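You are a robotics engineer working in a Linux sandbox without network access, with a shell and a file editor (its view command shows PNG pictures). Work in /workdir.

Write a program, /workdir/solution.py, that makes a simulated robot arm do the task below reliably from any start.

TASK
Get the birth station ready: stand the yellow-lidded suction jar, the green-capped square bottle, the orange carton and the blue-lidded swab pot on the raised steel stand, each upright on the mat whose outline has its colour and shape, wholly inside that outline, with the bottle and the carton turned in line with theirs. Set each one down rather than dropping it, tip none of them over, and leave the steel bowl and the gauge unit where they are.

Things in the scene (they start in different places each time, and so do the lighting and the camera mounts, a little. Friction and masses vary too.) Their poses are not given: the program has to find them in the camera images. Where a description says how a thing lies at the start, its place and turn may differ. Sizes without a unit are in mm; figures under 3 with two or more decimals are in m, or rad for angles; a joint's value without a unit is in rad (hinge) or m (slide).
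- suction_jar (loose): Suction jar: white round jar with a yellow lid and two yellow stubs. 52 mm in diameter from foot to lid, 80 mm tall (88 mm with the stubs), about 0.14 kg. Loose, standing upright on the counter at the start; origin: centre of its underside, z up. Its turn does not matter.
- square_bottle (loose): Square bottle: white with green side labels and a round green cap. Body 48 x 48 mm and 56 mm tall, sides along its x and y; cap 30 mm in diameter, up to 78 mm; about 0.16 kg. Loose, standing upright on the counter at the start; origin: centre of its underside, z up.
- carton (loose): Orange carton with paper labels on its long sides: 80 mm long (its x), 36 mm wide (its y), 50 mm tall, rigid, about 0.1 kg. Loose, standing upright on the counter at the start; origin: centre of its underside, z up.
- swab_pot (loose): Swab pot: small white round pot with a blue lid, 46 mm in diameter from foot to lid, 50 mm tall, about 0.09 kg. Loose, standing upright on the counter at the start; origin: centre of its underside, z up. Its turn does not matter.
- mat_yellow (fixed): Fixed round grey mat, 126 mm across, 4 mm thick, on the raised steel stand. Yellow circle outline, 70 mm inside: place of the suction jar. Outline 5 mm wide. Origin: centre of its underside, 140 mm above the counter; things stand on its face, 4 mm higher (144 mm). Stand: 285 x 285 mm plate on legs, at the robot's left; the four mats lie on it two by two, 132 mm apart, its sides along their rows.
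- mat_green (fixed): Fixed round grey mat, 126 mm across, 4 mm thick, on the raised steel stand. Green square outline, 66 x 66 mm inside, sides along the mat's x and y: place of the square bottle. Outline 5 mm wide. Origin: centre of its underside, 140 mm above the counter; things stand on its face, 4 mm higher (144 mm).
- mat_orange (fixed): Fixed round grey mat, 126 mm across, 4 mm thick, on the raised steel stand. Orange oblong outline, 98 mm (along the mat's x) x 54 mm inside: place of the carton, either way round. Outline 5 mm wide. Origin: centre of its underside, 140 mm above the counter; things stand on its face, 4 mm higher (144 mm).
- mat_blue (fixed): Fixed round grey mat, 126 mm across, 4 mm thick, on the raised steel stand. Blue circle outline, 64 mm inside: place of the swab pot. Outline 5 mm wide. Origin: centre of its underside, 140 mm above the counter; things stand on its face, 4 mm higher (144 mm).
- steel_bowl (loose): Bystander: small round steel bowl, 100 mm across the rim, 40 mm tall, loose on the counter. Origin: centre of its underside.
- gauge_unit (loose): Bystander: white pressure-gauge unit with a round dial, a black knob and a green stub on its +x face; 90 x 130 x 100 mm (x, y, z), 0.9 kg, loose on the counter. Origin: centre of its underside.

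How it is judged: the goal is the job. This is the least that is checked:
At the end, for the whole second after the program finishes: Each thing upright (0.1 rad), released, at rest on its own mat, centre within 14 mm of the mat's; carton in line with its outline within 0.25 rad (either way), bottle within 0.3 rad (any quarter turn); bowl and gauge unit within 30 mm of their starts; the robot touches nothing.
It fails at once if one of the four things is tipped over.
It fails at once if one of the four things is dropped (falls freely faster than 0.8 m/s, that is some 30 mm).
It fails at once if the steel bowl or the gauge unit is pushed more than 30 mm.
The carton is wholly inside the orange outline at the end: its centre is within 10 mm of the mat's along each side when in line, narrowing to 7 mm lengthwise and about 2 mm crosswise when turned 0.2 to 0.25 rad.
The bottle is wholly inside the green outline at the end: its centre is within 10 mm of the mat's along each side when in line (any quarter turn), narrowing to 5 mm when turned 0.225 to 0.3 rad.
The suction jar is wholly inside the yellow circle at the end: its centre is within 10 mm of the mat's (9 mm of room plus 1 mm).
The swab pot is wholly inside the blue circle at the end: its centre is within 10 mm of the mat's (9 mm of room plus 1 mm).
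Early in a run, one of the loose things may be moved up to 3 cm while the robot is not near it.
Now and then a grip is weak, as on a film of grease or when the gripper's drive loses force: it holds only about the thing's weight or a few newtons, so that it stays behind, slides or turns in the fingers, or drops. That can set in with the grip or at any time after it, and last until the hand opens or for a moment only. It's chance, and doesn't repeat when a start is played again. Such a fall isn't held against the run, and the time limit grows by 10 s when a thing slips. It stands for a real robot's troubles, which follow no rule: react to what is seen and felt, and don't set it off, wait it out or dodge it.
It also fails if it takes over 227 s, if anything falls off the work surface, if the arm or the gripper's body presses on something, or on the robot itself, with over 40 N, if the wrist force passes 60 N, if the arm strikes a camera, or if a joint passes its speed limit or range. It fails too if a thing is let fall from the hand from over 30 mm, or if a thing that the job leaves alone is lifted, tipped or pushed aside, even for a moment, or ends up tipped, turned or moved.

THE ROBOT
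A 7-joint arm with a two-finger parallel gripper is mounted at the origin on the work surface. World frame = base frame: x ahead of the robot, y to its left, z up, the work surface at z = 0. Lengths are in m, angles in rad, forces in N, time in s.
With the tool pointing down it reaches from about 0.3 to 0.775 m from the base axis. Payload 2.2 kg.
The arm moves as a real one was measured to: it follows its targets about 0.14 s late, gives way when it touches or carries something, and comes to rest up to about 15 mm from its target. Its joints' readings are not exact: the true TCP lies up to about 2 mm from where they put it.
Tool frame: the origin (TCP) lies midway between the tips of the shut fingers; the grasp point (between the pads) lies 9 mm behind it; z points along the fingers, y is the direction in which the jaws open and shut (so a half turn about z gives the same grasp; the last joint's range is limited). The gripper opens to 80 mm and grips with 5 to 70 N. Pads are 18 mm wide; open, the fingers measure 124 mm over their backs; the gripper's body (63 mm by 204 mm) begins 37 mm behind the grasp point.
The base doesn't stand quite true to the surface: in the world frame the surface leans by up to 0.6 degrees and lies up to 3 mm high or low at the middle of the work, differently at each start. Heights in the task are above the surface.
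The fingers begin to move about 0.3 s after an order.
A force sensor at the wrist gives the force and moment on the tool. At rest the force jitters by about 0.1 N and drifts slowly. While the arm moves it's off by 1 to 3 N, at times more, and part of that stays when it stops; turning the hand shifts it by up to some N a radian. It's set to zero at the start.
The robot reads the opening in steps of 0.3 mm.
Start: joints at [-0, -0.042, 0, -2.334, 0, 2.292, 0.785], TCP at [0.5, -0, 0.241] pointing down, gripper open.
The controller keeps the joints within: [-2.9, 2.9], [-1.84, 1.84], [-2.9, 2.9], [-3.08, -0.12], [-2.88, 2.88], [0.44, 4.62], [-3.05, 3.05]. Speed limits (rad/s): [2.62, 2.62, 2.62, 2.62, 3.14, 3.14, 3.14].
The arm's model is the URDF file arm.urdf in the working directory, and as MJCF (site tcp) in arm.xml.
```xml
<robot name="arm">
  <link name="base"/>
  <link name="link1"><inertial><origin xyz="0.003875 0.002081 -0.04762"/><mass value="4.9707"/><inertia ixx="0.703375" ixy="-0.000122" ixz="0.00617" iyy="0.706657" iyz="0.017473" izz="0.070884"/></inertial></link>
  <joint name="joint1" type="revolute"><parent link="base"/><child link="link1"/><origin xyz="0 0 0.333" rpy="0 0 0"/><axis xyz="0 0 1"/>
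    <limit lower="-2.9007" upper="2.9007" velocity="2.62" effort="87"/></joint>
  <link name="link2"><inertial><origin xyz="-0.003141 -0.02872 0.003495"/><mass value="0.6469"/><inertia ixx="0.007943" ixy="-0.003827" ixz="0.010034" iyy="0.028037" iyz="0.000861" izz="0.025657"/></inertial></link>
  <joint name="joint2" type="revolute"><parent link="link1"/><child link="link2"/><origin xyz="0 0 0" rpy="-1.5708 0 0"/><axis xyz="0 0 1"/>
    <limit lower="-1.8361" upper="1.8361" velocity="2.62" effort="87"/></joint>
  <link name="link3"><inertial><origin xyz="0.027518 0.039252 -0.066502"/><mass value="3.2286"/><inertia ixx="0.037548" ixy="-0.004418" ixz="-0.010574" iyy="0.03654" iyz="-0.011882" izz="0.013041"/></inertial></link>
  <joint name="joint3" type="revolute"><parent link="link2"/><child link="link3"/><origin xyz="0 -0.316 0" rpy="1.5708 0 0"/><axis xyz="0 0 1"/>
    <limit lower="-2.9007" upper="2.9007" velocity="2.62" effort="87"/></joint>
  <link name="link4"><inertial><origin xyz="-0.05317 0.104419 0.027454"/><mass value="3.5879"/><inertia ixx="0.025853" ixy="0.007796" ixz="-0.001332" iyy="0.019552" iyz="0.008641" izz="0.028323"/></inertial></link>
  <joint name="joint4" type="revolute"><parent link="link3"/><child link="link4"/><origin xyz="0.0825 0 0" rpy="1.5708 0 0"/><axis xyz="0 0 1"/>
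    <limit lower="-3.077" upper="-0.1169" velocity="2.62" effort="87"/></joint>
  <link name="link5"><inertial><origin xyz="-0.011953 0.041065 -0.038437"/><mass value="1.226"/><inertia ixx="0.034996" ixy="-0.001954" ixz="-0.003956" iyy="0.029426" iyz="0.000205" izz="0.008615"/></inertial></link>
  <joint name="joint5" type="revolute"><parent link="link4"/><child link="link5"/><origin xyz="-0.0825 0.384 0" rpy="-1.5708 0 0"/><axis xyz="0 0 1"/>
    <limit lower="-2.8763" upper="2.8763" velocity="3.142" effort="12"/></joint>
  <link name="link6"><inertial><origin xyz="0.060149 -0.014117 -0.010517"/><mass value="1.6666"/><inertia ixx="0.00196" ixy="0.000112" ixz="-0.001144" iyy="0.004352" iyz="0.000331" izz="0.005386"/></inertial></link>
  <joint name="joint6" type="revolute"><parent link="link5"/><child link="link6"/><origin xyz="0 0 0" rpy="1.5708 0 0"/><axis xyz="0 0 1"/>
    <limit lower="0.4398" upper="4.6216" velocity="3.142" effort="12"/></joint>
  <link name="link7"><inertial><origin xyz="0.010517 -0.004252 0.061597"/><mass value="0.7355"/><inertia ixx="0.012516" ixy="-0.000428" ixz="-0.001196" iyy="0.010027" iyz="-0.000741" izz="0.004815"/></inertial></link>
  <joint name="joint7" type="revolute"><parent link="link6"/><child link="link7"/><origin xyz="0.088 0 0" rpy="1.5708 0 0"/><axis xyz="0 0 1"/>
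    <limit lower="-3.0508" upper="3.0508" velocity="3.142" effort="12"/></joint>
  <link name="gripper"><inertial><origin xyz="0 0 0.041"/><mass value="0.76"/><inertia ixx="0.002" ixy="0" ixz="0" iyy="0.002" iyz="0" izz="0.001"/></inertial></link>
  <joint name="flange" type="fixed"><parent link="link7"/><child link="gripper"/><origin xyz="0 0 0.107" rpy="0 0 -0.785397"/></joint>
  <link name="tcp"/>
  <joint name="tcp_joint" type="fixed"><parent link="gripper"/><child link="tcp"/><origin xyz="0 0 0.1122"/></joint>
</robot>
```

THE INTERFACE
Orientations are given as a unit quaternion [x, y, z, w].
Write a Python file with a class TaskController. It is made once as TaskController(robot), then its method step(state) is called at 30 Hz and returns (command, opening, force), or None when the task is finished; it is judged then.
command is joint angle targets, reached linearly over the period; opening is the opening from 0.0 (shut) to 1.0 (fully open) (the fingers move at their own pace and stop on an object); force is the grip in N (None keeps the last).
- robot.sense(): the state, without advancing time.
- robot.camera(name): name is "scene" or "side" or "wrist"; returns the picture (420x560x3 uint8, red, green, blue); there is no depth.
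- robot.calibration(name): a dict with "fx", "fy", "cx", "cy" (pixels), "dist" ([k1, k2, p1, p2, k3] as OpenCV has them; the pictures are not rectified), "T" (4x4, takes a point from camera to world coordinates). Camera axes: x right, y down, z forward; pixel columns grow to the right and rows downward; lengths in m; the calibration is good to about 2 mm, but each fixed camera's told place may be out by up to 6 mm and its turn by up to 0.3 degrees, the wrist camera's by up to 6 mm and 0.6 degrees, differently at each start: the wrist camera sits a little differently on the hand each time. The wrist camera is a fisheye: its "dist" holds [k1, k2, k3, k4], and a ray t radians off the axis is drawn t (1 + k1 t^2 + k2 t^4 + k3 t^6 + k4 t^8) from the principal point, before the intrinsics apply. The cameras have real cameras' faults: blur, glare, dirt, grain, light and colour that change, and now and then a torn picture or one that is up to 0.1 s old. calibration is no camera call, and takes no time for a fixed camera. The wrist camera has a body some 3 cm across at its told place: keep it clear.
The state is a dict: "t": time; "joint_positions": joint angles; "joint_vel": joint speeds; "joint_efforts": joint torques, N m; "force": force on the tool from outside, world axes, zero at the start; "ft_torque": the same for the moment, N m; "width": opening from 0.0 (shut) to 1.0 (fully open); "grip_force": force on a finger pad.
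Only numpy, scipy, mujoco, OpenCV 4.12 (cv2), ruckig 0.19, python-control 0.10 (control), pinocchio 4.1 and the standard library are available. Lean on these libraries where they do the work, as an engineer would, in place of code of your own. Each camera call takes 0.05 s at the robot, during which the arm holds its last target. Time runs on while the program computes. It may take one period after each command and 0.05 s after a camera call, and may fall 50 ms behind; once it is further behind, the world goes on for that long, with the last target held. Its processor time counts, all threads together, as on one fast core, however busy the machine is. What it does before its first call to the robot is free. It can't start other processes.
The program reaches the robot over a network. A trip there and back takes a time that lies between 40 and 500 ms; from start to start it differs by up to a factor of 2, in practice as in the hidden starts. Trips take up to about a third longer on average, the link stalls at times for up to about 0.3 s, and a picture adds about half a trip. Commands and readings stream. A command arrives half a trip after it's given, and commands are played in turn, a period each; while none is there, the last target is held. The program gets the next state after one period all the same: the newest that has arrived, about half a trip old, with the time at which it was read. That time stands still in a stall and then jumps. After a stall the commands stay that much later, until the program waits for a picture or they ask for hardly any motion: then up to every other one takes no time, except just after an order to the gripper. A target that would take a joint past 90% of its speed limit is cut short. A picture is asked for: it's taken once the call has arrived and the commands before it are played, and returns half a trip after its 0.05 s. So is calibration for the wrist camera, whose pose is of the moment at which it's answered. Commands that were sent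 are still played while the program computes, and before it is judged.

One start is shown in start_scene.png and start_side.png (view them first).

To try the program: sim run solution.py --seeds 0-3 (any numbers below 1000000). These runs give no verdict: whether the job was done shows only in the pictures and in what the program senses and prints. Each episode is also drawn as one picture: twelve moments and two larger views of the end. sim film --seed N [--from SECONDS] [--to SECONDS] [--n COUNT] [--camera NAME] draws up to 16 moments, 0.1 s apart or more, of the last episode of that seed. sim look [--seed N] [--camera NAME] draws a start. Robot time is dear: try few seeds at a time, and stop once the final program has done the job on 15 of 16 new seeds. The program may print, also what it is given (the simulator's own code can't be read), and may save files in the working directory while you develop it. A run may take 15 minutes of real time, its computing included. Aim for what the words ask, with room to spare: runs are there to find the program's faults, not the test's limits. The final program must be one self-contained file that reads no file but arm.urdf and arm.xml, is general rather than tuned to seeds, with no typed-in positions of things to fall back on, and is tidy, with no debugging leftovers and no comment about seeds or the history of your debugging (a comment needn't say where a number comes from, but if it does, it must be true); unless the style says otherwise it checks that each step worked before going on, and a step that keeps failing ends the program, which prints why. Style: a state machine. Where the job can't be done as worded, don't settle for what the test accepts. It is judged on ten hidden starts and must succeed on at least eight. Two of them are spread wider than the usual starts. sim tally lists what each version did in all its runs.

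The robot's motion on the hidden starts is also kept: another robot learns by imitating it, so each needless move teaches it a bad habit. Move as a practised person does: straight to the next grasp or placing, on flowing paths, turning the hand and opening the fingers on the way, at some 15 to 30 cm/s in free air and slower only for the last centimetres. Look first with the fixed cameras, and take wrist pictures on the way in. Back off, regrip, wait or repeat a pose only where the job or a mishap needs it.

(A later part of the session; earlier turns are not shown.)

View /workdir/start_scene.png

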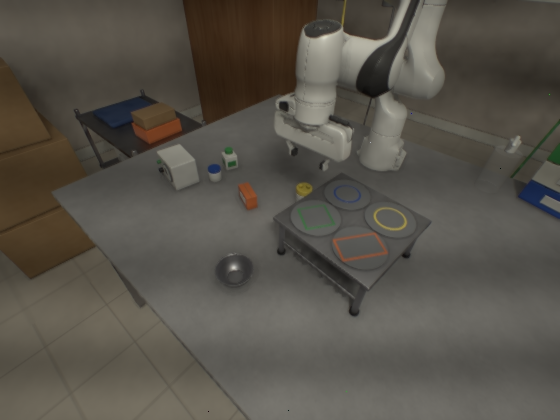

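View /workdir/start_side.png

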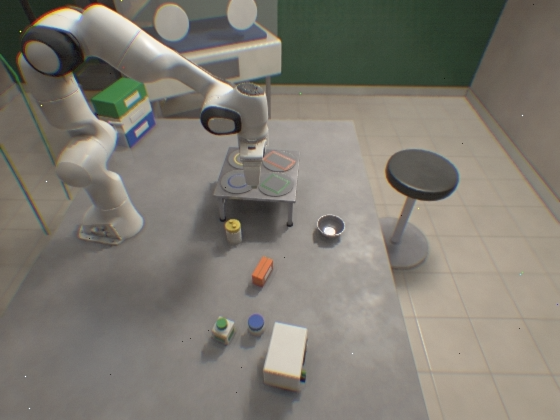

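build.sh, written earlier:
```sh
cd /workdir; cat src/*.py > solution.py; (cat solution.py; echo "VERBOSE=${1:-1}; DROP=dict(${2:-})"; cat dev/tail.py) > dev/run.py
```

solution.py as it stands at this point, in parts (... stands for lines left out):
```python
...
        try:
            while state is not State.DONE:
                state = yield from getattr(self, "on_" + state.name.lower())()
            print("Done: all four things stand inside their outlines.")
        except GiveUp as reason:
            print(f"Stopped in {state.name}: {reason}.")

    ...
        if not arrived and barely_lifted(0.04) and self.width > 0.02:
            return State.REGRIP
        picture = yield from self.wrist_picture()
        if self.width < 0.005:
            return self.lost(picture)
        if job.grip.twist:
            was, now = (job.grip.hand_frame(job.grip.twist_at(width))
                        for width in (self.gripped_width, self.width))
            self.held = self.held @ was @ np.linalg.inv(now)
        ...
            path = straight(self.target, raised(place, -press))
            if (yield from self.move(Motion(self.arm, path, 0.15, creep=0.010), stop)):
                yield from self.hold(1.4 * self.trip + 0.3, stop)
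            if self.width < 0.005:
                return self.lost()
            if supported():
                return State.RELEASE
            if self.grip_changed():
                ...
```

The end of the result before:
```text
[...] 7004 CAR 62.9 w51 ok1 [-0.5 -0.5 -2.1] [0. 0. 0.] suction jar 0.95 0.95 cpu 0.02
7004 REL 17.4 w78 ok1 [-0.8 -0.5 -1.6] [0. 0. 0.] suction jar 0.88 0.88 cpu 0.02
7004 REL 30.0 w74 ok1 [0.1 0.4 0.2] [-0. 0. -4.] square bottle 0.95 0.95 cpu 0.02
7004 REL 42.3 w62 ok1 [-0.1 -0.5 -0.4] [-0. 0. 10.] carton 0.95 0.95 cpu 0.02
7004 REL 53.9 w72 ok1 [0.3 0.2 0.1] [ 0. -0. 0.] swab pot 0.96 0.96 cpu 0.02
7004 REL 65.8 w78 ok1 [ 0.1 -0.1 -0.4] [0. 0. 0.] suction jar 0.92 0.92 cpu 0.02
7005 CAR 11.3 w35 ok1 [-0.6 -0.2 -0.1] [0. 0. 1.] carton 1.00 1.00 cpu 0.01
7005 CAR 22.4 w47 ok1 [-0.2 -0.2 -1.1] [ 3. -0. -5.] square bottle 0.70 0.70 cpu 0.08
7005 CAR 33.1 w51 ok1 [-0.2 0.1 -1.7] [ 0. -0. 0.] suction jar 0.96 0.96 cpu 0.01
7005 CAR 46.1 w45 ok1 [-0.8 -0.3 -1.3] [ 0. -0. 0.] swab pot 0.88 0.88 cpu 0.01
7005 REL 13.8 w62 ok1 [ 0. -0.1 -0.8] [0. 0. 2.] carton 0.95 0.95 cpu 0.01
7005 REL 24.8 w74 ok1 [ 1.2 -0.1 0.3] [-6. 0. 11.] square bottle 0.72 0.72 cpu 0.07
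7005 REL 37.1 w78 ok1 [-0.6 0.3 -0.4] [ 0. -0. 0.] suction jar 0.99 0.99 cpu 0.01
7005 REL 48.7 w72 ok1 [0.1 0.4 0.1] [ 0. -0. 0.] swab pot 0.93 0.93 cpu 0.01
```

```bash
cd /workdir; export OMP_NUM_THREADS=1; python - <<'E'
exec(open('dev/sub.py').read())
sub('src/50_task.py',('''            if self.width < 0.005:
                return self.lost()
''','''            if self.width < 0.005:
                yield from self.withdraw()
                return self.lost()
'''),('''            print("Done: all four things stand inside their outlines.")
''','''            spare = ", ".join(f"{thing.name} {1000 * self.slack(thing):.1f}" for thing in self.things)
            print(f"Done: all four stand inside their outlines (mm to spare: {spare}).")
'''))
E
sh dev/build.sh 0; wc solution.py; awk 'length>100{n++} length>104{print FILENAME": "FNR": "length} END{print n}' solution.py; python -m pyflakes solution.py 2>&1 | head; sed -n '/^# The task/,$p' solution.py
```

```bash
cd /workdir; sed -n '/^# Pictures/,/^def fit_held/p' solution.py
```

```text
 1758 10115 82860 solution.py
solution.py: 537: 108
solution.py: 1479: 111
solution.py: 1520: 108
solution.py: 1540: 111
solution.py: 1587: 106
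solution.py: 1637: 106
solution.py: 1699: 113
27
# The task
# ---------------------------------------------------------------------------------------------

GRIP_FORCE = 40.0
FINGER_DELAY = 0.3
BUMP_FORCE = 9.0
SEEN = 0.5  # share of a body's edges that must fit a picture
LEAST_SLACK = 0.002  # between a thing and its outline
TRIES = 5  # of one step on one thing
LOOKOUTS = np.array([(0.48, -0.12, 0.30, 0, 0), (0.40, 0.14, 0.34, 0, 0), (0.45, -0.30, 0.30, 0, 0)])


class State(Enum):
    SURVEY = auto()  # find everything
    APPROACH = auto()  # choose the next thing, go above it and look at it
    DESCEND = auto()  # bring the open fingers around it
    CLOSE = auto()
    REGRIP = auto()  # the grip is weak: open and close again where it stands
    CARRY = auto()  # take it above its mat and look at both
    SET_DOWN = auto()
    RELEASE = auto()  # let go and check that it stands inside its outline
    SEARCH = auto()  # find things that have fallen or are not where they were
    INSPECT = auto()  # withdraw and check all four
    DONE = auto()


class TaskController:
    """Each state is a generator that yields one command per period and returns the next state."""

    def __init__(self, robot):
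        self.robot, self.arm = robot, Arm()
        self.things, self.gauge, self.bowl = make_bodies()
        self.mats = [thing.mat for thing in self.things]
        self.survey = Survey([*self.things, self.gauge, self.bowl, *self.mats])
        self.todo, self.missing = list(self.things), []
        self.failures = Counter()
        self.forces = deque(maxlen=4)
        self.opening = FULL_OPENING
        self.sensed = self.calibrations = self.mount = self.trip = None
        self.target = self.counter = None  # the hand pose being sent, and the frame it is in
        self.job = self.held = self.gripped_width = None
        self.machine = self.run()

    def step(self, state):
        self.sensed = state
        self.forces.append(state["force"])
        return next(self.machine, None)

    def run(self):
        state = State.SURVEY
        try:
            while state is not State.DONE:
                state = yield from getattr(self, "on_" + state.name.lower())()
            spare = ", ".join(f"{thing.name} {1000 * self.slack(thing):.1f}" for thing in self.things)
            print(f"Done: all four stand inside their outlines (mm to spare: {spare}).")
        except GiveUp as reason:
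            print(f"Stopped in {state.name}: {reason}.")

    def setback(self, trouble):
        """Report a failed step, and give up if it keeps failing."""
        self.failures[trouble] += 1
        if self.failures[trouble] >= TRIES:
            raise GiveUp(f"{trouble}, {TRIES} times")
        print(f"{self.sensed['t']:.1f} s: {trouble}")

    # --- what is felt and seen ---

    @property
    def width(self):
        return self.sensed["width"] * FULL_OPENING

    @property
    def force(self):
        return np.median(self.forces, axis=0)

    def gripping(self):
        return self.sensed["grip_force"] > 0.7 * GRIP_FORCE

    def grip_changed(self):
        return abs(self.width - self.gripped_width) > 0.003

    def hand(self):
        """The hand's frame as the joints tell it."""
        tool = self.arm.tool(self.sensed["joint_positions"])
        return np.linalg.inv(self.survey.counter()) @ tool @ TOOL

    def look(self, camera):
        rgb = self.robot.camera(camera)
        self.sensed = self.robot.sense()
        self.forces.extend([self.sensed["force"]] * 4)
        calibration = self.calibrations[camera]
        pose = calibration["T"]
        if camera == "wrist":
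            pose = self.arm.tool(self.sensed["joint_positions"]) @ self.mount
        return Picture(camera, rgb, calibration, pose)

    def blocks(self, without=None):
        return fixed_blocks(self.survey, self.gauge, self.bowl) + [
            block_of(thing, self.survey.pose(thing)) for thing in self.things
            if thing is not without and thing not in self.missing]

    def track(self, pictures, things):
        """Refit things near where they were, starting afresh any that has moved; return those seen."""
        survey, visible = self.survey, []
        for thing in things:
            pose = survey.pose(thing)
            here, _ = survey.search(pictures, thing, pose, 0.002, 0.002)
            score, found = survey.search(pictures, thing, pose, 0.036, 0.003, (-0.2, 0, 0.2))
            if score > max(0.25, 1.2 * here) and np.linalg.norm((found - pose)[:2]) > 0.004:
                survey.put(thing, polish(survey, pictures, thing, [found[:2]], 0.01)[1])
            if max(score, here) > 0.15:
                visible.append(thing)
        share = survey.update(pictures, [*visible, self.gauge, self.bowl, *self.mats])
        return [thing for thing in visible if share[thing] >= SEEN]

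    def measure_held(self, picture):
        """Update the frame of the thing in the hand; False if it can't be made out."""
        thing = self.job.thing
        if not self.job.to_mat:
            return True  # it is looked at afresh where it is put down
        camera = np.linalg.inv(self.hand()) @ self.survey.camera_pose(picture)
        held, share = find_held(picture, camera, thing, self.held)
        if share >= SEEN:
            self.held = held
        return share >= SEEN

    def slack(self, thing):
        """Least distance from a thing to its outline; negative if it is not wholly inside."""
        if thing.lying or thing.level != MAT_LEVEL:
            return -np.inf
        pose, mat = self.survey.pose(thing), self.survey.pose(thing.mat)
        if not thing.period:
            return (thing.mat.size[0] - thing.size[0]) / 2 - np.linalg.norm((pose - mat)[:2])
        corners = np.array([(1, 1), (1, -1), (-1, -1), (-1, 1)]) * thing.size[:2] / 2
        return -box_distance(pose[:2] + turned(corners, pose[2]), mat, thing.mat.size).max()

    def review(self):
        self.todo = [thing for thing in self.things if self.slack(thing) < LEAST_SLACK]

    # --- moves ---

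    def command(self):
        goal = frames(self.target) @ TOOL
        goal[:3, 3] = (self.counter @ goal)[:3, 3]
        return self.arm.command(goal), self.opening / FULL_OPENING, GRIP_FORCE

    def hold(self, seconds, until=None):
        """Keep still for a time, or until a condition is met; return whether it was."""
        for _ in range(round(seconds / DT)):
            if until and until():
                return True
            yield self.command()
        return False

    def move(self, motion, alarm=None, on_the_way=None):
        """Follow a motion. If alarm() comes true, brake along it and return False."""
        completed, counter = True, self.survey.counter()
        while not motion.finished:
            if completed and alarm and alarm():
                motion.brake()
                completed = False
            self.target = motion.advance()
            self.counter += 0.2 * (counter - self.counter)
            if completed and on_the_way:
                on_the_way(motion)
            yield self.command()
        return completed

    def wrist_picture(self):
        yield from self.hold(0.1)  # a picture may be this old
        picture = self.look("wrist")
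        if np.linalg.norm(self.hand()[:3, 3] - self.target[:3]) > 0.025:
            raise GiveUp("something holds the arm back")
        return picture

    def hover(self, pose, height, extra, blocks):
        """A pose at least a height above another, with the travelling margin all round."""
        return raised(pose, max(height, floor(pose[None], extra, blocks)[0] + 0.002 - pose[2]))

    def open_fingers(self, opening):
        self.opening, self.arm.load = opening, 0.0
        if not (yield from self.hold(3.0, lambda: self.width > opening - 0.008)):
            raise GiveUp("the fingers don't open")

    def back_out(self):
        """Open and leave a grip that failed, the way the hand came."""
        yield from self.open_fingers(self.job.grip.opening)
        if self.job.slide:
            yield from self.move(Motion(self.arm, np.array([self.target, self.way_in()]), 0.15))

    def way_in(self):
        return slid_out(self.job.take, self.job.slide)

    def place_pose(self, turn=0.0):
        """The hand pose that stands the held thing on its mat, at about a turn from the planned one."""
        thing, held = self.job.thing, self.held
        if not self.job.to_mat:
            return self.job.place
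        mat = self.survey.pose(thing.mat)
        pose = np.r_[0, 0, 0, self.job.place[3] + turn, -np.arctan2(held[0, 2], held[2, 2])]
        if thing.period:
            T = frames(pose) @ held
            pose[3] += wrap(mat[2] - np.arctan2(T[1, 0], T[0, 0]), thing.period)
        pose[:3] = np.r_[mat[:2], MAT_LEVEL] - (frames(pose) @ held)[:3, 3]
        return pose

    def replan_place(self):
        """Choose afresh how to turn the hand at the mat, for a thing that has shifted in the grip."""
        thing = self.job.thing
        step = thing.period or np.pi / 12
        poses = np.array([self.place_pose(turn) for turn in np.arange(-np.pi, np.pi + 0.1, step)])
        carried = np.tile(moved(self.held, thing_balls(thing)), (len(poses), 1, 1))
        room = grip_room(poses, [self.job.grip.opening] * len(poses), carried, self.blocks(thing),
                         MAT_LEVEL)
        ranked = poses[np.argsort(turning(self.target[3], poses[:, 3]) + crowding(room))]
        self.job.place = next((pose for pose in ranked if self.arm.reaches(self.target, pose)), self.job.place)

    # --- states ---

    def on_survey(self):
        survey = self.survey
        self.calibrations = {name: self.robot.calibration(name) for name in survey.CAMERA}
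        q = self.sensed["joint_positions"]
        self.mount = np.linalg.inv(self.arm.tool(q)) @ self.calibrations["wrist"]["T"]
        self.arm.start(q)
        while True:
            pictures = [self.look("scene")]
            began = self.sensed["t"]
            pictures += [self.look("side"), self.look("wrist")]
            self.trip = ((self.sensed["t"] - began) / 2 - 0.05) / 1.5
            share = find_all(survey, pictures, self.things, self.gauge, self.bowl)
            unseen = [body for body in (*self.mats, self.gauge) if share[body] < SEEN]
            if not unseen:
                break
            self.setback(f"the {unseen[0].name} can't be made out")
            self.survey = survey = Survey(list(survey.slot))
        self.target, self.counter = poses_of(self.hand()), survey.counter()
        self.missing = [thing for thing in self.things if share[thing] < SEEN]
        yield self.command()
        return State.SEARCH if self.missing else State.APPROACH

    def choose_job(self):
        fixed = fixed_blocks(self.survey, self.gauge, self.bowl) + [
            block_of(thing, self.survey.pose(thing)) for thing in self.things if thing not in self.todo]
        order = list(choose_order(self.todo, self.survey, fixed, self.target))
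        if self.job and self.job.thing in order:
            order.sort(key=lambda thing: thing is not self.job.thing)
        jobs = []
        for to_mat, thing in itertools.product((True, False), order):
            blocks = self.blocks(thing)
            spot = None if to_mat else open_spot(thing, self.survey, blocks)
            if not to_mat and np.linalg.norm(wrap(spot - self.survey.pose(thing)) * (1, 1, 0.1)) < 0.04:
                continue
            job = choose_grip(thing, self.survey, blocks, self.target, self.arm, spot)
            if job is None or job.room < -0.005:
                continue
            if not to_mat and any(other.thing is thing and other.room > job.room - 0.005 for other in jobs):
                continue
            if job.room > 0.005:
                return job
            jobs.append(job)
        if not jobs:
            raise GiveUp(f"the hand has no way to take the {order[0].name} to its mat")
        return max(jobs, key=lambda job: job.room)

    def on_approach(self):
        self.job = job = self.choose_job()
        thing, start = job.thing, self.target
        fingers = np.r_[finger_balls(self.opening), finger_balls(job.grip.opening)]
        height = 0.03 if job.slide else thing.level + thing.extent[2] + 0.04 - job.take[2]
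        above = self.hover(self.way_in(), height, fingers, self.blocks())

        def shape_fingers(motion):
            if np.linalg.norm((self.target - start)[:2]) > 0.04 or motion.time_left < 0.6:
                self.opening = job.grip.opening

        yield from self.move(Motion(self.arm, arch(start, above, fingers, self.blocks())), None, shape_fingers)
        planned = thing.frame(self.survey.pose(thing))
        loose = [other for other in self.todo if other.level == thing.level]
        seen = self.track([(yield from self.wrist_picture())], loose)
        hidden = [other for other in loose if other not in seen
                  and np.linalg.norm(self.survey.pose(other)[:2] - job.take[:2]) < 0.15]
        if hidden:
            seen += self.track([self.look("side")], hidden)
        if thing not in seen:
            self.setback(f"the {thing.name} is not where it was")
            self.missing = [thing]
            return State.SEARCH

        pose = self.survey.pose(thing)
        if thing.period and not thing.lying:
            pose[2] -= thing.period * round((pose[2] - poses_of(planned)[3]) / thing.period)
        take = poses_of(thing.frame(pose) @ np.linalg.inv(planned) @ frames(job.take))
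        take[3] = job.take[3] + wrap(take[3] - job.take[3])
        job.take = take
        carried = moved(np.linalg.inv(frames(take)) @ thing.frame(pose), thing_balls(thing))
        room = grip_room(take[None], [job.grip.opening], carried[None], self.blocks(thing),
                         thing.level, job.slide)
        if room[0] < min(job.room - 0.004, 0.006):
            self.setback(f"the {thing.name} needs another grip")
            return State.APPROACH
        return State.DESCEND

    def on_descend(self):
        job, thing, at_rest = self.job, self.job.thing, self.force
        if job.slide:
            inward = (job.take - self.way_in())[:3] / job.slide
            low = raised(self.way_in(), 0.03)
            path = straight(low, job.take, inward)
            if self.target[2] > low[2] + 0.01:
                path = np.r_[straight(self.target, low), path]
            else:
                path = straight(self.target, job.take, inward)
        else:
            path = arch(self.target, job.take, finger_balls(self.opening), self.blocks())

        def bumped():
            return np.linalg.norm(self.force - at_rest) > BUMP_FORCE

        def close_on_arrival(motion):
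            if motion.time_left < FINGER_DELAY - 0.05:
                self.opening = 0.0

        if not (yield from self.move(Motion(self.arm, path, 0.2, creep=0.002), bumped, close_on_arrival)):
            self.setback(f"the hand met something on its way to the {thing.name}")
            yield from self.back_out()
            return State.APPROACH
        return State.CLOSE

    def on_close(self):
        job, thing = self.job, self.job.thing
        self.opening = 0.0
        if not (yield from self.hold(1.4 * self.trip + 1.1, self.gripping)):
            return State.REGRIP
        yield from self.hold(0.3 if job.grip.twist else 2 * DT)  # a wedged thing may yet snap square
        if not -0.004 < self.width - job.grip.width < (0.03 if job.grip.twist else 0.004):
            self.setback(f"the fingers missed the {thing.name}")
            yield from self.back_out()
            return State.APPROACH

        # The jaws have centred the thing; along them it is where it was seen.
        offset = (np.linalg.inv(self.hand()) @ frames(job.take))[:3, 3] * (1, 0, 1)
        self.held = frame(offset) @ np.linalg.inv(job.grip.hand_frame(job.grip.twist_at(self.width)))
        self.gripped_width, self.arm.load = self.width, 9.81 * thing.mass
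        return State.CARRY

    def on_regrip(self):
        job = self.job
        self.setback(f"the grip on the {job.thing.name} is weak")
        if np.any(self.target != job.take):
            yield from self.move(Motion(self.arm, np.array([self.target, job.take]), 0.1, creep=0.004))
        yield from self.open_fingers(min(self.width + 0.014, FULL_OPENING))
        return State.CLOSE

    def lost(self, picture=None):
        """The thing has left the fingers: go back to it if it stayed behind, or else seek it."""
        thing = self.job.thing
        self.setback(f"the {thing.name} slipped out of the fingers")
        self.opening, self.arm.load = self.job.grip.opening, 0.0
        if picture and self.track([picture], [thing]):
            return State.APPROACH
        self.missing = [thing]
        return State.SEARCH

    def on_carry(self):
        job, thing = self.job, self.job.thing
        blocks, balls = self.blocks(thing), thing_balls(thing)
        sagging = np.r_[balls, balls - (0, 0, 0.014, 0)]  # leaves room for it to slide in the grip
        extra = np.r_[finger_balls(self.width), moved(self.held, sagging)]
        above = self.hover(self.place_pose(), 0.03, extra, blocks)
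        lifting = np.linalg.norm((self.target - job.take)[:3]) < 0.02
        if lifting and job.slide:
            out = raised(self.way_in(), 0.008)
            path = np.r_[[self.target, raised(self.target, 0.005)], arch(out, above, extra, blocks, 0.01)]
        else:
            path = arch(self.target, above, extra, blocks, 0.03 if lifting else 0.0)

        def barely_lifted(distance):
            return lifting and np.linalg.norm((self.target - job.take)[:3]) < distance

        def alarm():
            return self.grip_changed() or (barely_lifted(0.012) and not self.gripping())

        arrived = yield from self.move(Motion(self.arm, path, lift=lifting), alarm)
        if not arrived and barely_lifted(0.04) and self.width > 0.02:
            return State.REGRIP
        picture = yield from self.wrist_picture()
        if self.width < 0.005:
            return self.lost(picture)
        if job.grip.twist:
            was, now = (job.grip.hand_frame(job.grip.twist_at(width))
                        for width in (self.gripped_width, self.width))
            self.held = self.held @ was @ np.linalg.inv(now)
        self.gripped_width = self.width
        if arrived:
            self.survey.update([picture], self.mats)
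        if not self.measure_held(picture) and not self.measure_held(self.look("wrist")):
            self.setback(f"the {thing.name} can't be made out in the hand")
        place = self.place_pose()
        if not arrived or np.linalg.norm((place - self.target) * METRIC * (1, 1, 0, 1, 1)) > 0.03:
            self.setback(f"the {thing.name} shifted in the fingers")
            if job.to_mat:
                self.replan_place()
            return State.CARRY
        return State.SET_DOWN

    def on_set_down(self):
        thing, place, hanging = self.job.thing, self.place_pose(), self.force[2]

        def supported():
            near = self.hand()[2, 3] < place[2] + 0.006
            return self.force[2] - hanging > (1.6 if near else 4.0)

        def stop():
            return supported() or self.grip_changed()

        for press in (0.006, 0.012, 0.018):
            path = straight(self.target, raised(place, -press))
            if (yield from self.move(Motion(self.arm, path, 0.15, creep=0.010), stop)):
                yield from self.hold(1.4 * self.trip + 0.3, stop)
            if self.width < 0.005:
                yield from self.withdraw()
                return self.lost()
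            if supported():
                return State.RELEASE
            if self.grip_changed():
                break
        self.setback(f"the {thing.name} didn't come to rest on its mat")
        self.gripped_width = self.width
        return State.CARRY

    def on_release(self):
        job, thing = self.job, self.job.thing
        self.opening, self.arm.load = job.grip.opening, 0.0
        # Stop pressing while the fingers get going, so that the hand keeps still as they let go.
        for pose in straight(self.target, raised(self.target, self.hand()[2, 3] - self.target[2] - 0.001))[5::6]:
            self.target = pose
            yield self.command()
        yield from self.hold(0.1)
        picture = yield from self.wrist_picture()
        yield from self.open_fingers(job.grip.opening)
        seen = self.measure_held(picture)
        left = self.hand() @ self.held
        if job.to_mat:
            thing.level, thing.lying = MAT_LEVEL, False
        else:
            thing.level = 0.0
        middle = apply(left, UP[None] * thing.size[2] / 2)[0]
        ahead = left[:2, 2] if thing.lying else left[:2, 0]
        self.survey.put(thing, np.r_[middle[:2], np.arctan2(ahead[1], ahead[0])])
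        if not seen or (not thing.lying and left[2, 2] < np.cos(0.15)):
            self.setback(f"the {thing.name} can't be seen to stand where it was put")
            self.missing = [thing]
            yield from self.withdraw()
            return State.SEARCH
        self.review()
        if thing in self.todo:
            self.setback(f"the {thing.name} " + ("is not well inside its outline" if job.to_mat
                                                 else "had to be moved into the open"))
        return State.APPROACH if self.todo else State.INSPECT

    def withdraw(self):
        above = self.hover(self.target, 0.08, finger_balls(self.opening), self.blocks())
        yield from self.move(Motion(self.arm, straight(self.target, above)))

    def on_search(self):
        for lookout in (None, *LOOKOUTS):
            if lookout is not None:
                path = arch(self.target, lookout, finger_balls(FULL_OPENING), self.blocks(), 0.03)
                yield from self.move(Motion(self.arm, path))
            pictures = [(yield from self.wrist_picture()), self.look("scene"), self.look("side")]
            known = [thing for thing in self.things if thing not in self.missing]
            seen = self.track(pictures, known)
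            self.missing += [thing for thing in known if thing not in seen]
            for thing in self.missing:
                find_fallen(self.survey, pictures, thing)
            share = self.survey.update(pictures, self.missing + self.mats)
            self.missing = [thing for thing in self.missing if share[thing] < SEEN]
            if not self.missing:
                self.review()
                return State.APPROACH if self.todo else State.INSPECT
        raise GiveUp(f"the {self.missing[0].name} is nowhere to be seen")

    def on_inspect(self):
        yield from self.withdraw()
        pictures = [(yield from self.wrist_picture()), self.look("scene")]
        seen = self.track(pictures, self.things)
        if len(seen) < len(self.things):
            seen += self.track([self.look("side")], [t for t in self.things if t not in seen])
        self.missing = [thing for thing in self.things if thing not in seen]
        self.review()
        if self.missing or self.todo:
            self.setback(f"the {(self.missing + self.todo)[0].name} is not in its place")
            return State.SEARCH if self.missing else State.APPROACH
        return State.DONE
```

```text
# Pictures
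# ---------------------------------------------------------------------------------------------

HUES = ((50, 22), (138, 45), (17, 20), (226, 40))  # centre and half width in degrees, by channel
HUE_RESPONSES = [np.maximum(0, 1 - (wrap(2 * np.arange(256) - centre, 360) / width) ** 4)
                 .astype(np.float32) for centre, width in HUES]


def grid(x0, x1, y0, y1, step):
    return np.stack(np.meshgrid(np.arange(x0, x1, step), np.arange(y0, y1, step)), -1)


def sample(image, uv):
    uv = uv.astype(np.float32)
    return cv2.remap(image, uv, None, cv2.INTER_LINEAR, borderMode=cv2.BORDER_REPLICATE)


class Picture:
    """One picture, split into a channel for each of the four colours and one for brightness."""

    def __init__(self, camera, rgb, calibration, told_pose):
        self.camera, self.calibration, self.told_pose = camera, calibration, told_pose
        self.height, self.width = rgb.shape[:2]
        image = cv2.GaussianBlur(cv2.medianBlur(rgb, 3) if camera == "side" else rgb, (0, 0), 0.6)
        image = image.astype(np.float32) + 1

        counter = grid(0.3, 0.8, -0.4, 0.4, 0.02).reshape(-1, 2)
        uv, seen = self.project(apply(np.linalg.inv(told_pose), np.c_[counter, 0 * counter[:, 0]]))
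        grey = np.r_[sample(image, uv[None])[0, seen], image[::40, ::40].reshape(-1, 3)]
        tint = grey.min(1) / grey.max(1)
        grey = grey[tint >= min(0.6, np.percentile(tint, 75))]
        gains = np.median(grey.mean(1, keepdims=True) / grey, axis=0)
        mix = np.array([[1, -0.5, -0.5], [0, 0.866, -0.866], [1 / 3, 1 / 3, 1 / 3]]) * gains
        a, b, light = cv2.split(cv2.transform(image, mix))
        chroma, hue = cv2.cartToPolar(a, b, angleInDegrees=True)
        ambient = cv2.blur(light, (41, 41)) + 12
        chroma /= ambient
        hue = cv2.convertScaleAbs(hue, alpha=0.5)
        self.channels = [chroma * cv2.LUT(hue, response) for response in HUE_RESPONSES]
        self.channels.append(light / ambient)
        self.light = light / float(np.median(grey))
        self.rgb = rgb

    def project(self, points):
        """Pixels of points given in the camera's frame, and which of them are in view."""
        c, k = self.calibration, self.calibration["dist"]
        x, y, z = points[..., 0], points[..., 1], points[..., 2]
        if self.camera == "wrist":
            r = np.hypot(x, y) + 1e-9
            t = np.arctan2(r, z)
            t2 = t * t
            scale = t * (1 + t2 * (k[0] + t2 * (k[1] + t2 * (k[2] + t2 * k[3])))) / r
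            u, v, ahead = x * scale, y * scale, t < 1.3
        else:
            x, y = x / z, y / z
            r2 = x * x + y * y
            scale = 1 + r2 * (k[0] + r2 * (k[1] + r2 * k[4]))
            u = x * scale + 2 * k[2] * x * y + k[3] * (r2 + 2 * x * x)
            v = y * scale + 2 * k[3] * x * y + k[2] * (r2 + 2 * y * y)
            ahead = (z > 0) & (r2 < 1.7)
        u, v = c["fx"] * u + c["cx"], c["fy"] * v + c["cy"]
        seen = ahead & (u > 3) & (u < self.width - 4) & (v > 3) & (v < self.height - 4)
        if self.camera == "wrist":
            seen &= v < 311 - 7e-4 * (u - 280) ** 2  # the gripper's body fills the rest
        return np.stack([u, v], -1), seen


def behind_stand(points, camera_pose, stand):
    """Which points the stand's plate hides from a camera."""
    eye = camera_pose[:3, 3]
    if stand is None or eye[2] < PLATE_LEVEL:
        return np.zeros(points.shape[:-1], bool)
    share = (eye[2] - PLATE_LEVEL) / np.maximum(eye[2] - points[..., 2:], 1e-6)
    crossing = eye + share * (points - eye)
    return (share[..., 0] < 1) & (box_distance(crossing, stand, (STAND_SIDE, STAND_SIDE)) < 0.003)


class Contour:
    """The edges of a body as one picture should show them, given both poses in a common frame."""

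    def __init__(self, picture, camera_pose, body_edges, body_pose, stand=None):
        self.picture = picture
        to_camera = np.linalg.inv(camera_pose) @ body_pose
        ray = np.linalg.inv(to_camera)[:3, 3] - body_edges["point"]
        distance = np.linalg.norm(ray, axis=1)
        a, b = (np.sum(ray * body_edges[face], 1) / distance for face in ("face_a", "face_b"))
        kind = body_edges["kind"]
        facing = (np.minimum(a, b) > 0.15) & ((kind != FOLD) | (distance < 0.13))
        shown = body_edges[np.where(kind == SOLID, a * b < 0, facing)]
        local = apply(to_camera, shown["point"])
        uv, seen = picture.project(local[:, None] + np.r_[np.zeros((1, 3)), np.eye(3) * 1e-4])
        keep = seen[:, 0] & ~behind_stand(apply(body_pose, shown["point"]), camera_pose, stand)
        shown, uv = shown[keep], uv[keep]
        self.expected = len(keep)
        self.channel, self.kind, self.uv = shown["channel"], shown["kind"], uv[:, 0]
        self.points = apply(body_pose, shown["point"])
        # pixels moved per metre, by axis of the common frame
        self.flow = ((uv[:, 1:] - uv[:, :1]) / 1e-4).transpose(0, 2, 1) @ camera_pose[:3, :3].T

        tangent = shown["tangent"] @ body_pose[:3, :3].T
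        outward = self.points - apply(body_pose, shown["inside"])
        outward -= tangent * np.sum(outward * tangent, 1, keepdims=True)
        outward /= np.linalg.norm(outward, axis=1, keepdims=True)
        normal = np.einsum("nij,nj->ni", self.flow, tangent)[:, ::-1] * (1, -1)
        normal /= np.linalg.norm(normal, axis=1, keepdims=True) + 1e-9
        gradient = np.einsum("ni,nij->nj", normal, self.flow)
        across = np.sum(gradient * outward, 1)
        self.normal = normal * np.sign(across)[:, None]
        self.gradient = gradient * np.sign(across)[:, None]
        self.half_width = np.where(self.kind == LINE, np.abs(across) * LINE_WIDTH / 2, 0)

    def contrast(self, uv, reach):
        """How much like its edge each sample looks at pixels uv (sample, try, 2)."""
        out = np.zeros(uv.shape[:2], np.float32)
        for channel in np.unique(self.channel):
            rows = self.channel == channel
            image, at, normal = self.picture.channels[channel], uv[rows], self.normal[rows, None]
            if self.kind[rows][0] == LINE:
                inner = np.maximum(self.half_width[rows] - 1, 0)[:, None, None] * normal
                outer = inner + (reach + 1.5) * normal
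                out[rows] = (sample(image, at - inner) + sample(image, at + inner)
                             - sample(image, at - outer) - sample(image, at + outer))
            else:
                step = sample(image, at - reach * normal) - sample(image, at + reach * normal)
                out[rows] = np.abs(step) if channel == GREY else step
        return out

    def match(self, shifts, reach):
        """Score from 0 to 1 for each of the shifts (try, axes) of the body."""
        if len(self.uv) == 0:
            return np.zeros(len(shifts))
        uv = self.uv[:, None] + (self.flow[:, :, :shifts.shape[1]] @ shifts.T).transpose(0, 2, 1)
        contrast = self.contrast(uv, reach)
        contrast /= np.abs(contrast) + 0.15
        weight = np.where(self.channel == GREY, 0.5, 1.0)
        return weight @ contrast / weight.sum() * len(self.uv) / self.expected

    def measure(self, window):
        """Distance in pixels from each sample to the edge found near it, and the trust in it."""
        if len(self.uv) == 0:
            return np.zeros(0), np.zeros(0)
        steps = np.arange(-window, window + 0.1, 0.5)
        contrast = self.contrast(self.uv[:, None] + steps[:, None] * self.normal[:, None], 1.0)
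        contrast = gaussian_filter1d(contrast, 1.0, axis=1, mode="nearest")
        best = np.argmax(contrast * (1 - 0.4 * (steps / window) ** 2), 1)
        rows = np.arange(len(best))
        for _ in range(2):
            best = np.clip(best, 1, len(steps) - 2)
            best += np.argmax([contrast[rows, best + i] for i in (-1, 0, 1)], 0) - 1
        inner = np.clip(best, 1, len(steps) - 2)
        left, peak, right = (contrast[rows, inner + i] for i in (-1, 0, 1))
        fine = np.clip(0.5 * (right - left) / np.maximum(2 * peak - left - right, 1e-6), -1, 1)
        trust = np.clip((peak - 0.04) / 0.12, 0, 1) * (best == inner)
        shrink = 0.25 * (self.kind != LINE)  # blur and the hue test trim a patch's border
        return steps[inner] + 0.5 * fine + shrink, trust


# ---------------------------------------------------------------------------------------------
# Survey: where everything is
# ---------------------------------------------------------------------------------------------

class Survey:
    """Iterated Kalman filter over the bodies' poses, the cameras' errors and the counter's lean."""

    COUNTER, JOINTS = slice(0, 3), slice(3, 9)
    CAMERA = {"scene": slice(9, 15), "side": slice(15, 21), "wrist": slice(21, 27)}
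    PIVOT = np.array([0.55, 0.0, 0.0])
    JOINTS_SIGMA = [0.0006] * 3 + [0.0015] * 3  # the wrist camera's pose error, new each picture
    LOOSE_SIGMA = [0.02, 0.02, 0.3]

    def __init__(self, bodies):
        self.slot = {body: slice(27 + 3 * i, 30 + 3 * i) for i, body in enumerate(bodies)}
        sigma = np.r_[0.002, 0.005, 0.005, self.JOINTS_SIGMA,
                      [0.003] * 3, [0.003] * 3, [0.003] * 3, [0.003] * 3, [0.003] * 3, [0.006] * 3,
                      self.LOOSE_SIGMA * len(bodies)]
        self.x, self.P = np.zeros(len(sigma)), np.diag(sigma ** 2)
        self.stand = None  # its pose, once the mats are found

    def pose(self, body):
        return self.x[self.slot[body]].copy()

    def forget(self, slot, value, sigma):
        self.x[slot] = value
        self.P[slot, :] = self.P[:, slot] = 0
        self.P[slot, slot] = np.diag(np.square(sigma))

    def put(self, body, pose):
        self.forget(self.slot[body], pose, self.LOOSE_SIGMA)

    def locate_stand(self):
        places = np.array([self.pose(body.mat)[:2] for body in self.slot if body.mat])
        middle = places.mean(0)
        self.stand = np.r_[middle, np.angle(-np.sum(((places - middle) @ (1, 1j)) ** 4)) / 4]

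    def counter(self):
        """Transform from the counter's frame to the world."""
        height, roll, pitch = self.x[self.COUNTER]
        return frame(self.PIVOT + UP * height, (roll, pitch, 0)) @ frame(-self.PIVOT)

    def camera_pose(self, picture):
        error = self.x[self.CAMERA[picture.camera]]
        if picture.camera == "wrist":
            error = error + self.x[self.JOINTS]
        return np.linalg.inv(self.counter()) @ picture.told_pose @ frame(error[:3], error[3:])

    def contour(self, picture, body, pose):
        return Contour(picture, self.camera_pose(picture), body.edges, body.frame(pose), self.stand)

    def search(self, pictures, body, pose, span, step, turns=(0.0,), reach=2.0):
        """Best score and pose on a grid about a pose."""
        shifts = grid(-span, span + step / 2, -span, span + step / 2, step).reshape(-1, 2)
        views = [(picture, self.camera_pose(picture)) for picture in pictures]
        best = (-np.inf, pose)
        for turn in turns if body.yaw_period else (0.0,):
            tried = pose + (0, 0, turn)
            score = sum(Contour(*view, body.edges, body.frame(tried), self.stand).match(shifts, reach)
                        for view in views)
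            i = np.argmax(score)
            if score[i] > best[0]:
                best = (score[i], tried + np.r_[shifts[i], 0])
        return best

    def rows(self, picture, body, window):
        """Jacobian, misfit in pixels, trust, weight and tolerance of a body's edge samples in a picture."""
        pose, camera = self.pose(body), self.camera_pose(picture)
        contour = self.contour(picture, body, pose)
        misfit, trust = contour.measure(window)
        g, points = contour.gradient, contour.points
        J = np.zeros((len(g), len(self.x)))
        J[:, self.slot[body]] = np.c_[g[:, :2], np.cross(points - np.r_[pose[:2], 0], g)[:, 2]
                                      * (body.yaw_period > 0)]
        J[:, self.COUNTER] = np.c_[g[:, 2], np.cross(points - self.PIVOT, g)[:, :2]]
        J[:, self.CAMERA[picture.camera]] = -np.c_[
            g @ camera[:3, :3], np.cross(points - camera[:3, 3], g) @ camera[:3, :3]]
        if picture.camera == "wrist":
            J[:, self.JOINTS] = J[:, self.CAMERA["wrist"]]
        # An edge's error is partly in pixels and partly in the model; neighbours share it.
        variance = 0.7 ** 2 + (0.0006 * np.linalg.norm(g, axis=1)) ** 2
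        variance *= np.where(contour.channel == GREY, 25, np.where(contour.kind == LINE, 2, 4))
        return J, misfit, trust, 1 / variance, np.maximum(1.5, 0.0015 * np.linalg.norm(g, axis=1))

    def update(self, pictures, bodies, windows=(6, 4, 3)):
        """Fit the bodies to the pictures, seeking edges within ever fewer pixels.

        Returns for each body the share of its edge samples that fit, in its best picture.
        """
        self.forget(self.JOINTS, 0, self.JOINTS_SIGMA)
        prior, information = self.x.copy(), np.linalg.inv(self.P)
        pairs = list(itertools.product(pictures, bodies))
        for window in windows:
            parts = [self.rows(picture, body, window) for picture, body in pairs]
            J, misfit, trust, weight, _ = (np.concatenate(column) for column in zip(*parts))
            change = np.zeros_like(prior)
            for scale in (window / 2, window / 3, window / 3):
                w = weight * trust / (1 + ((misfit - J @ change) / scale) ** 2)
                H = information + (J.T * w) @ J
                change = np.linalg.solve(H, J.T @ (w * misfit) + information @ (prior - self.x))
            self.x += change
        self.P = np.linalg.inv(H)
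        self.locate_stand()
        share = dict.fromkeys(bodies, 0.0)
        for (_, body), (J, misfit, trust, _, tolerance) in zip(pairs, parts):
            fits = (np.abs(misfit - J @ change) < tolerance) & (trust > 0.3)
            share[body] = max(share[body], fits.sum() / max(len(fits), 20))
        return share

    def overhead(self, picture, image, cells, height):
        """An image of a picture redrawn on a level grid."""
        points = np.dstack([cells, np.full(cells.shape[:2], height)])
        camera = self.camera_pose(picture)
        uv, seen = picture.project(apply(np.linalg.inv(camera), points).astype(np.float32))
        return sample(image, uv) * (seen & ~behind_stand(points, camera, self.stand))


CELL = 0.004
CELLS = grid(*WORK_AREA, CELL)


def peaks(score, count, spacing=0.04):
    """Positions of the highest separate peaks of a score on CELLS."""
    score, found = score.copy(), []
    for _ in range(count):
        row, column = np.unravel_index(np.argmax(score), score.shape)
        found.append(CELLS[row, column])
        cv2.circle(score, (int(column), int(row)), int(spacing / CELL), float(score.min()), -1)
    return found


def all_turns(body, step):
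    return np.arange(0, body.yaw_period, step) if body.yaw_period else (0.0,)


def polish(survey, pictures, body, places, span, turn_step=0.15):
    """Best score and pose of a body near any of the places, at any turn."""
    turns = all_turns(body, turn_step)
    _, pose = max((survey.search(pictures, body, np.r_[place, 0], span, span / 5, turns, 2.5)
                   for place in places), key=lambda found: found[0])
    return survey.search(pictures, body, pose, 0.006, 0.002, np.linspace(-1, 1, 5) * turn_step)


def find_mats(survey, pictures, mats):
    """Poses of the four outlines, sought together as the corners of a square."""
    radius = np.linalg.norm(grid(-0.072, 0.074, -0.072, 0.074, CELL), axis=-1)
    scores = []
    for mat in mats:
        reach = np.linalg.norm(mat.edges["point"], axis=1)
        band = (radius > reach.min() - 0.005) & (radius < reach.max() + 0.005)
        rest = ~band & (radius < reach.max() + 0.018)
        kernel = (band / band.sum() - rest / rest.sum()).astype(np.float32)
        colour = sum(survey.overhead(p, np.minimum(p.channels[mat.channel], 0.3), CELLS, MAT_LEVEL)
                     for p in pictures)
        score = cv2.filter2D(colour, -1, kernel)
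        scores.append(score / max(score.max(), 1e-6))
    spread = [cv2.dilate(score, np.ones((3, 3))) for score in scores]
    corners = turned(np.array([[0, 0], [1, 0], [1, 1], [0, 1]]) * MAT_PITCH,
                     np.radians(np.arange(0, 360, 2))[:, None])
    best = (-np.inf, None)
    for first, score in enumerate(scores):
        others = [i for i in range(4) if i != first]
        for anchor in peaks(score, 2):
            places = anchor + corners
            cells = (places - CELLS[0, 0]) / CELL
            value = [sample(s, cells) for s in spread]
            for order in itertools.permutations(others):
                order = (first, *order)
                total = sum(value[i][:, corner] for corner, i in enumerate(order))
                if total.max() > best[0]:
                    best = (total.max(), dict(zip(order, places[np.argmax(total)])))
    return {mats[i]: polish(survey, pictures, mats[i], [place], 0.015)[1]
            for i, place in best[1].items()}


def find_thing(survey, pictures, thing, free=1.0):
    """Score and pose of a thing resting as it says, sought by its colour on the free cells."""
    height = thing.level + thing.extent[2] - 0.01
    colour = sum(survey.overhead(p, np.minimum(p.channels[thing.channel], 0.5), CELLS, height)
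                 for p in pictures)
    places = peaks(cv2.GaussianBlur(colour, (0, 0), 0.01 / CELL) * free, 3)
    return polish(survey, pictures, thing, places, 0.02)


def find_gauge(survey, pictures, gauge, free):
    """The gauge unit's top is the large patch that is bright in every view."""
    views = [survey.overhead(p, np.minimum(p.light, 1.8), CELLS, gauge.size[2]) for p in pictures]
    score = 0
    for view in views:
        seen = (view > 0).astype(np.float32)
        around = cv2.blur(view, (55, 55)) / (cv2.blur(seen, (55, 55)) + 1e-3)
        score = score + np.clip(view / (around + 1e-3) - 1, -0.25, 0.25) * seen
    places = peaks(cv2.blur(score, (21, 21)) * free, 3, 0.08)
    return polish(survey, pictures, gauge, places, 0.035)[1]


def find_bowl(survey, pictures, bowl, free):
    """The bowl's rim is a circle of edges that face its middle."""
    offset = grid(-0.06, 0.062, -0.06, 0.062, CELL)
    band = np.exp(-((np.linalg.norm(offset, axis=-1) - bowl.size[0] / 2) / CELL) ** 2)
    twice = 2 * np.arctan2(offset[..., 1], offset[..., 0])
    cosine = sine = 0
    for picture in pictures:
        view = survey.overhead(picture, picture.channels[GREY], CELLS, bowl.size[2])
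        inside = cv2.erode(view, np.ones((3, 3))) > 0
        gx, gy = cv2.Sobel(view, -1, 1, 0) * inside, cv2.Sobel(view, -1, 0, 1) * inside
        norm = gx * gx + gy * gy + 0.3
        cosine, sine = cosine + (gx * gx - gy * gy) / norm, sine + 2 * gx * gy / norm
    score = (cv2.filter2D(cosine, -1, band * np.cos(twice))
             + cv2.filter2D(sine, -1, band * np.sin(twice)))
    return polish(survey, pictures, bowl, peaks(score * free, 1), 0.005)[1]


def find_all(survey, pictures, things, gauge, bowl):
    """First look: put every body into the survey. Returns the share of each one's edges that fit."""
    mats = [thing.mat for thing in things]
    for mat, pose in find_mats(survey, pictures, mats).items():
        survey.put(mat, pose)
    survey.locate_stand()
    free = box_distance(CELLS, survey.stand, (STAND_SIDE, STAND_SIDE)) > -0.02
    for thing in things:
        survey.put(thing, find_thing(survey, pictures, thing)[1])
        free &= box_distance(CELLS, survey.pose(thing), thing.size) > 0.03
    survey.put(gauge, find_gauge(survey, pictures, gauge, free))
    free &= box_distance(CELLS, survey.pose(gauge), gauge.size) > 0.03
    survey.put(bowl, find_bowl(survey, pictures, bowl, free))
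    return survey.update(pictures, [*things, gauge, bowl, *mats], windows=(7, 4, 3))


def find_fallen(survey, pictures, thing):
    """Seek a thing upright or on its side, on the counter or the stand, and put it where it is."""
    on_stand = box_distance(CELLS, survey.stand, (STAND_SIDE, STAND_SIDE)) < 0
    found = []
    for rest in itertools.product((0.0, MAT_LEVEL), (False, True)):
        thing.level, thing.lying = rest
        found.append((*find_thing(survey, pictures, thing, on_stand if thing.level else 1.0), rest))
    _, pose, (thing.level, thing.lying) = max(found, key=lambda option: option[0])
    survey.put(thing, pose)


def fit_held(picture, camera, thing, held, swing):
```

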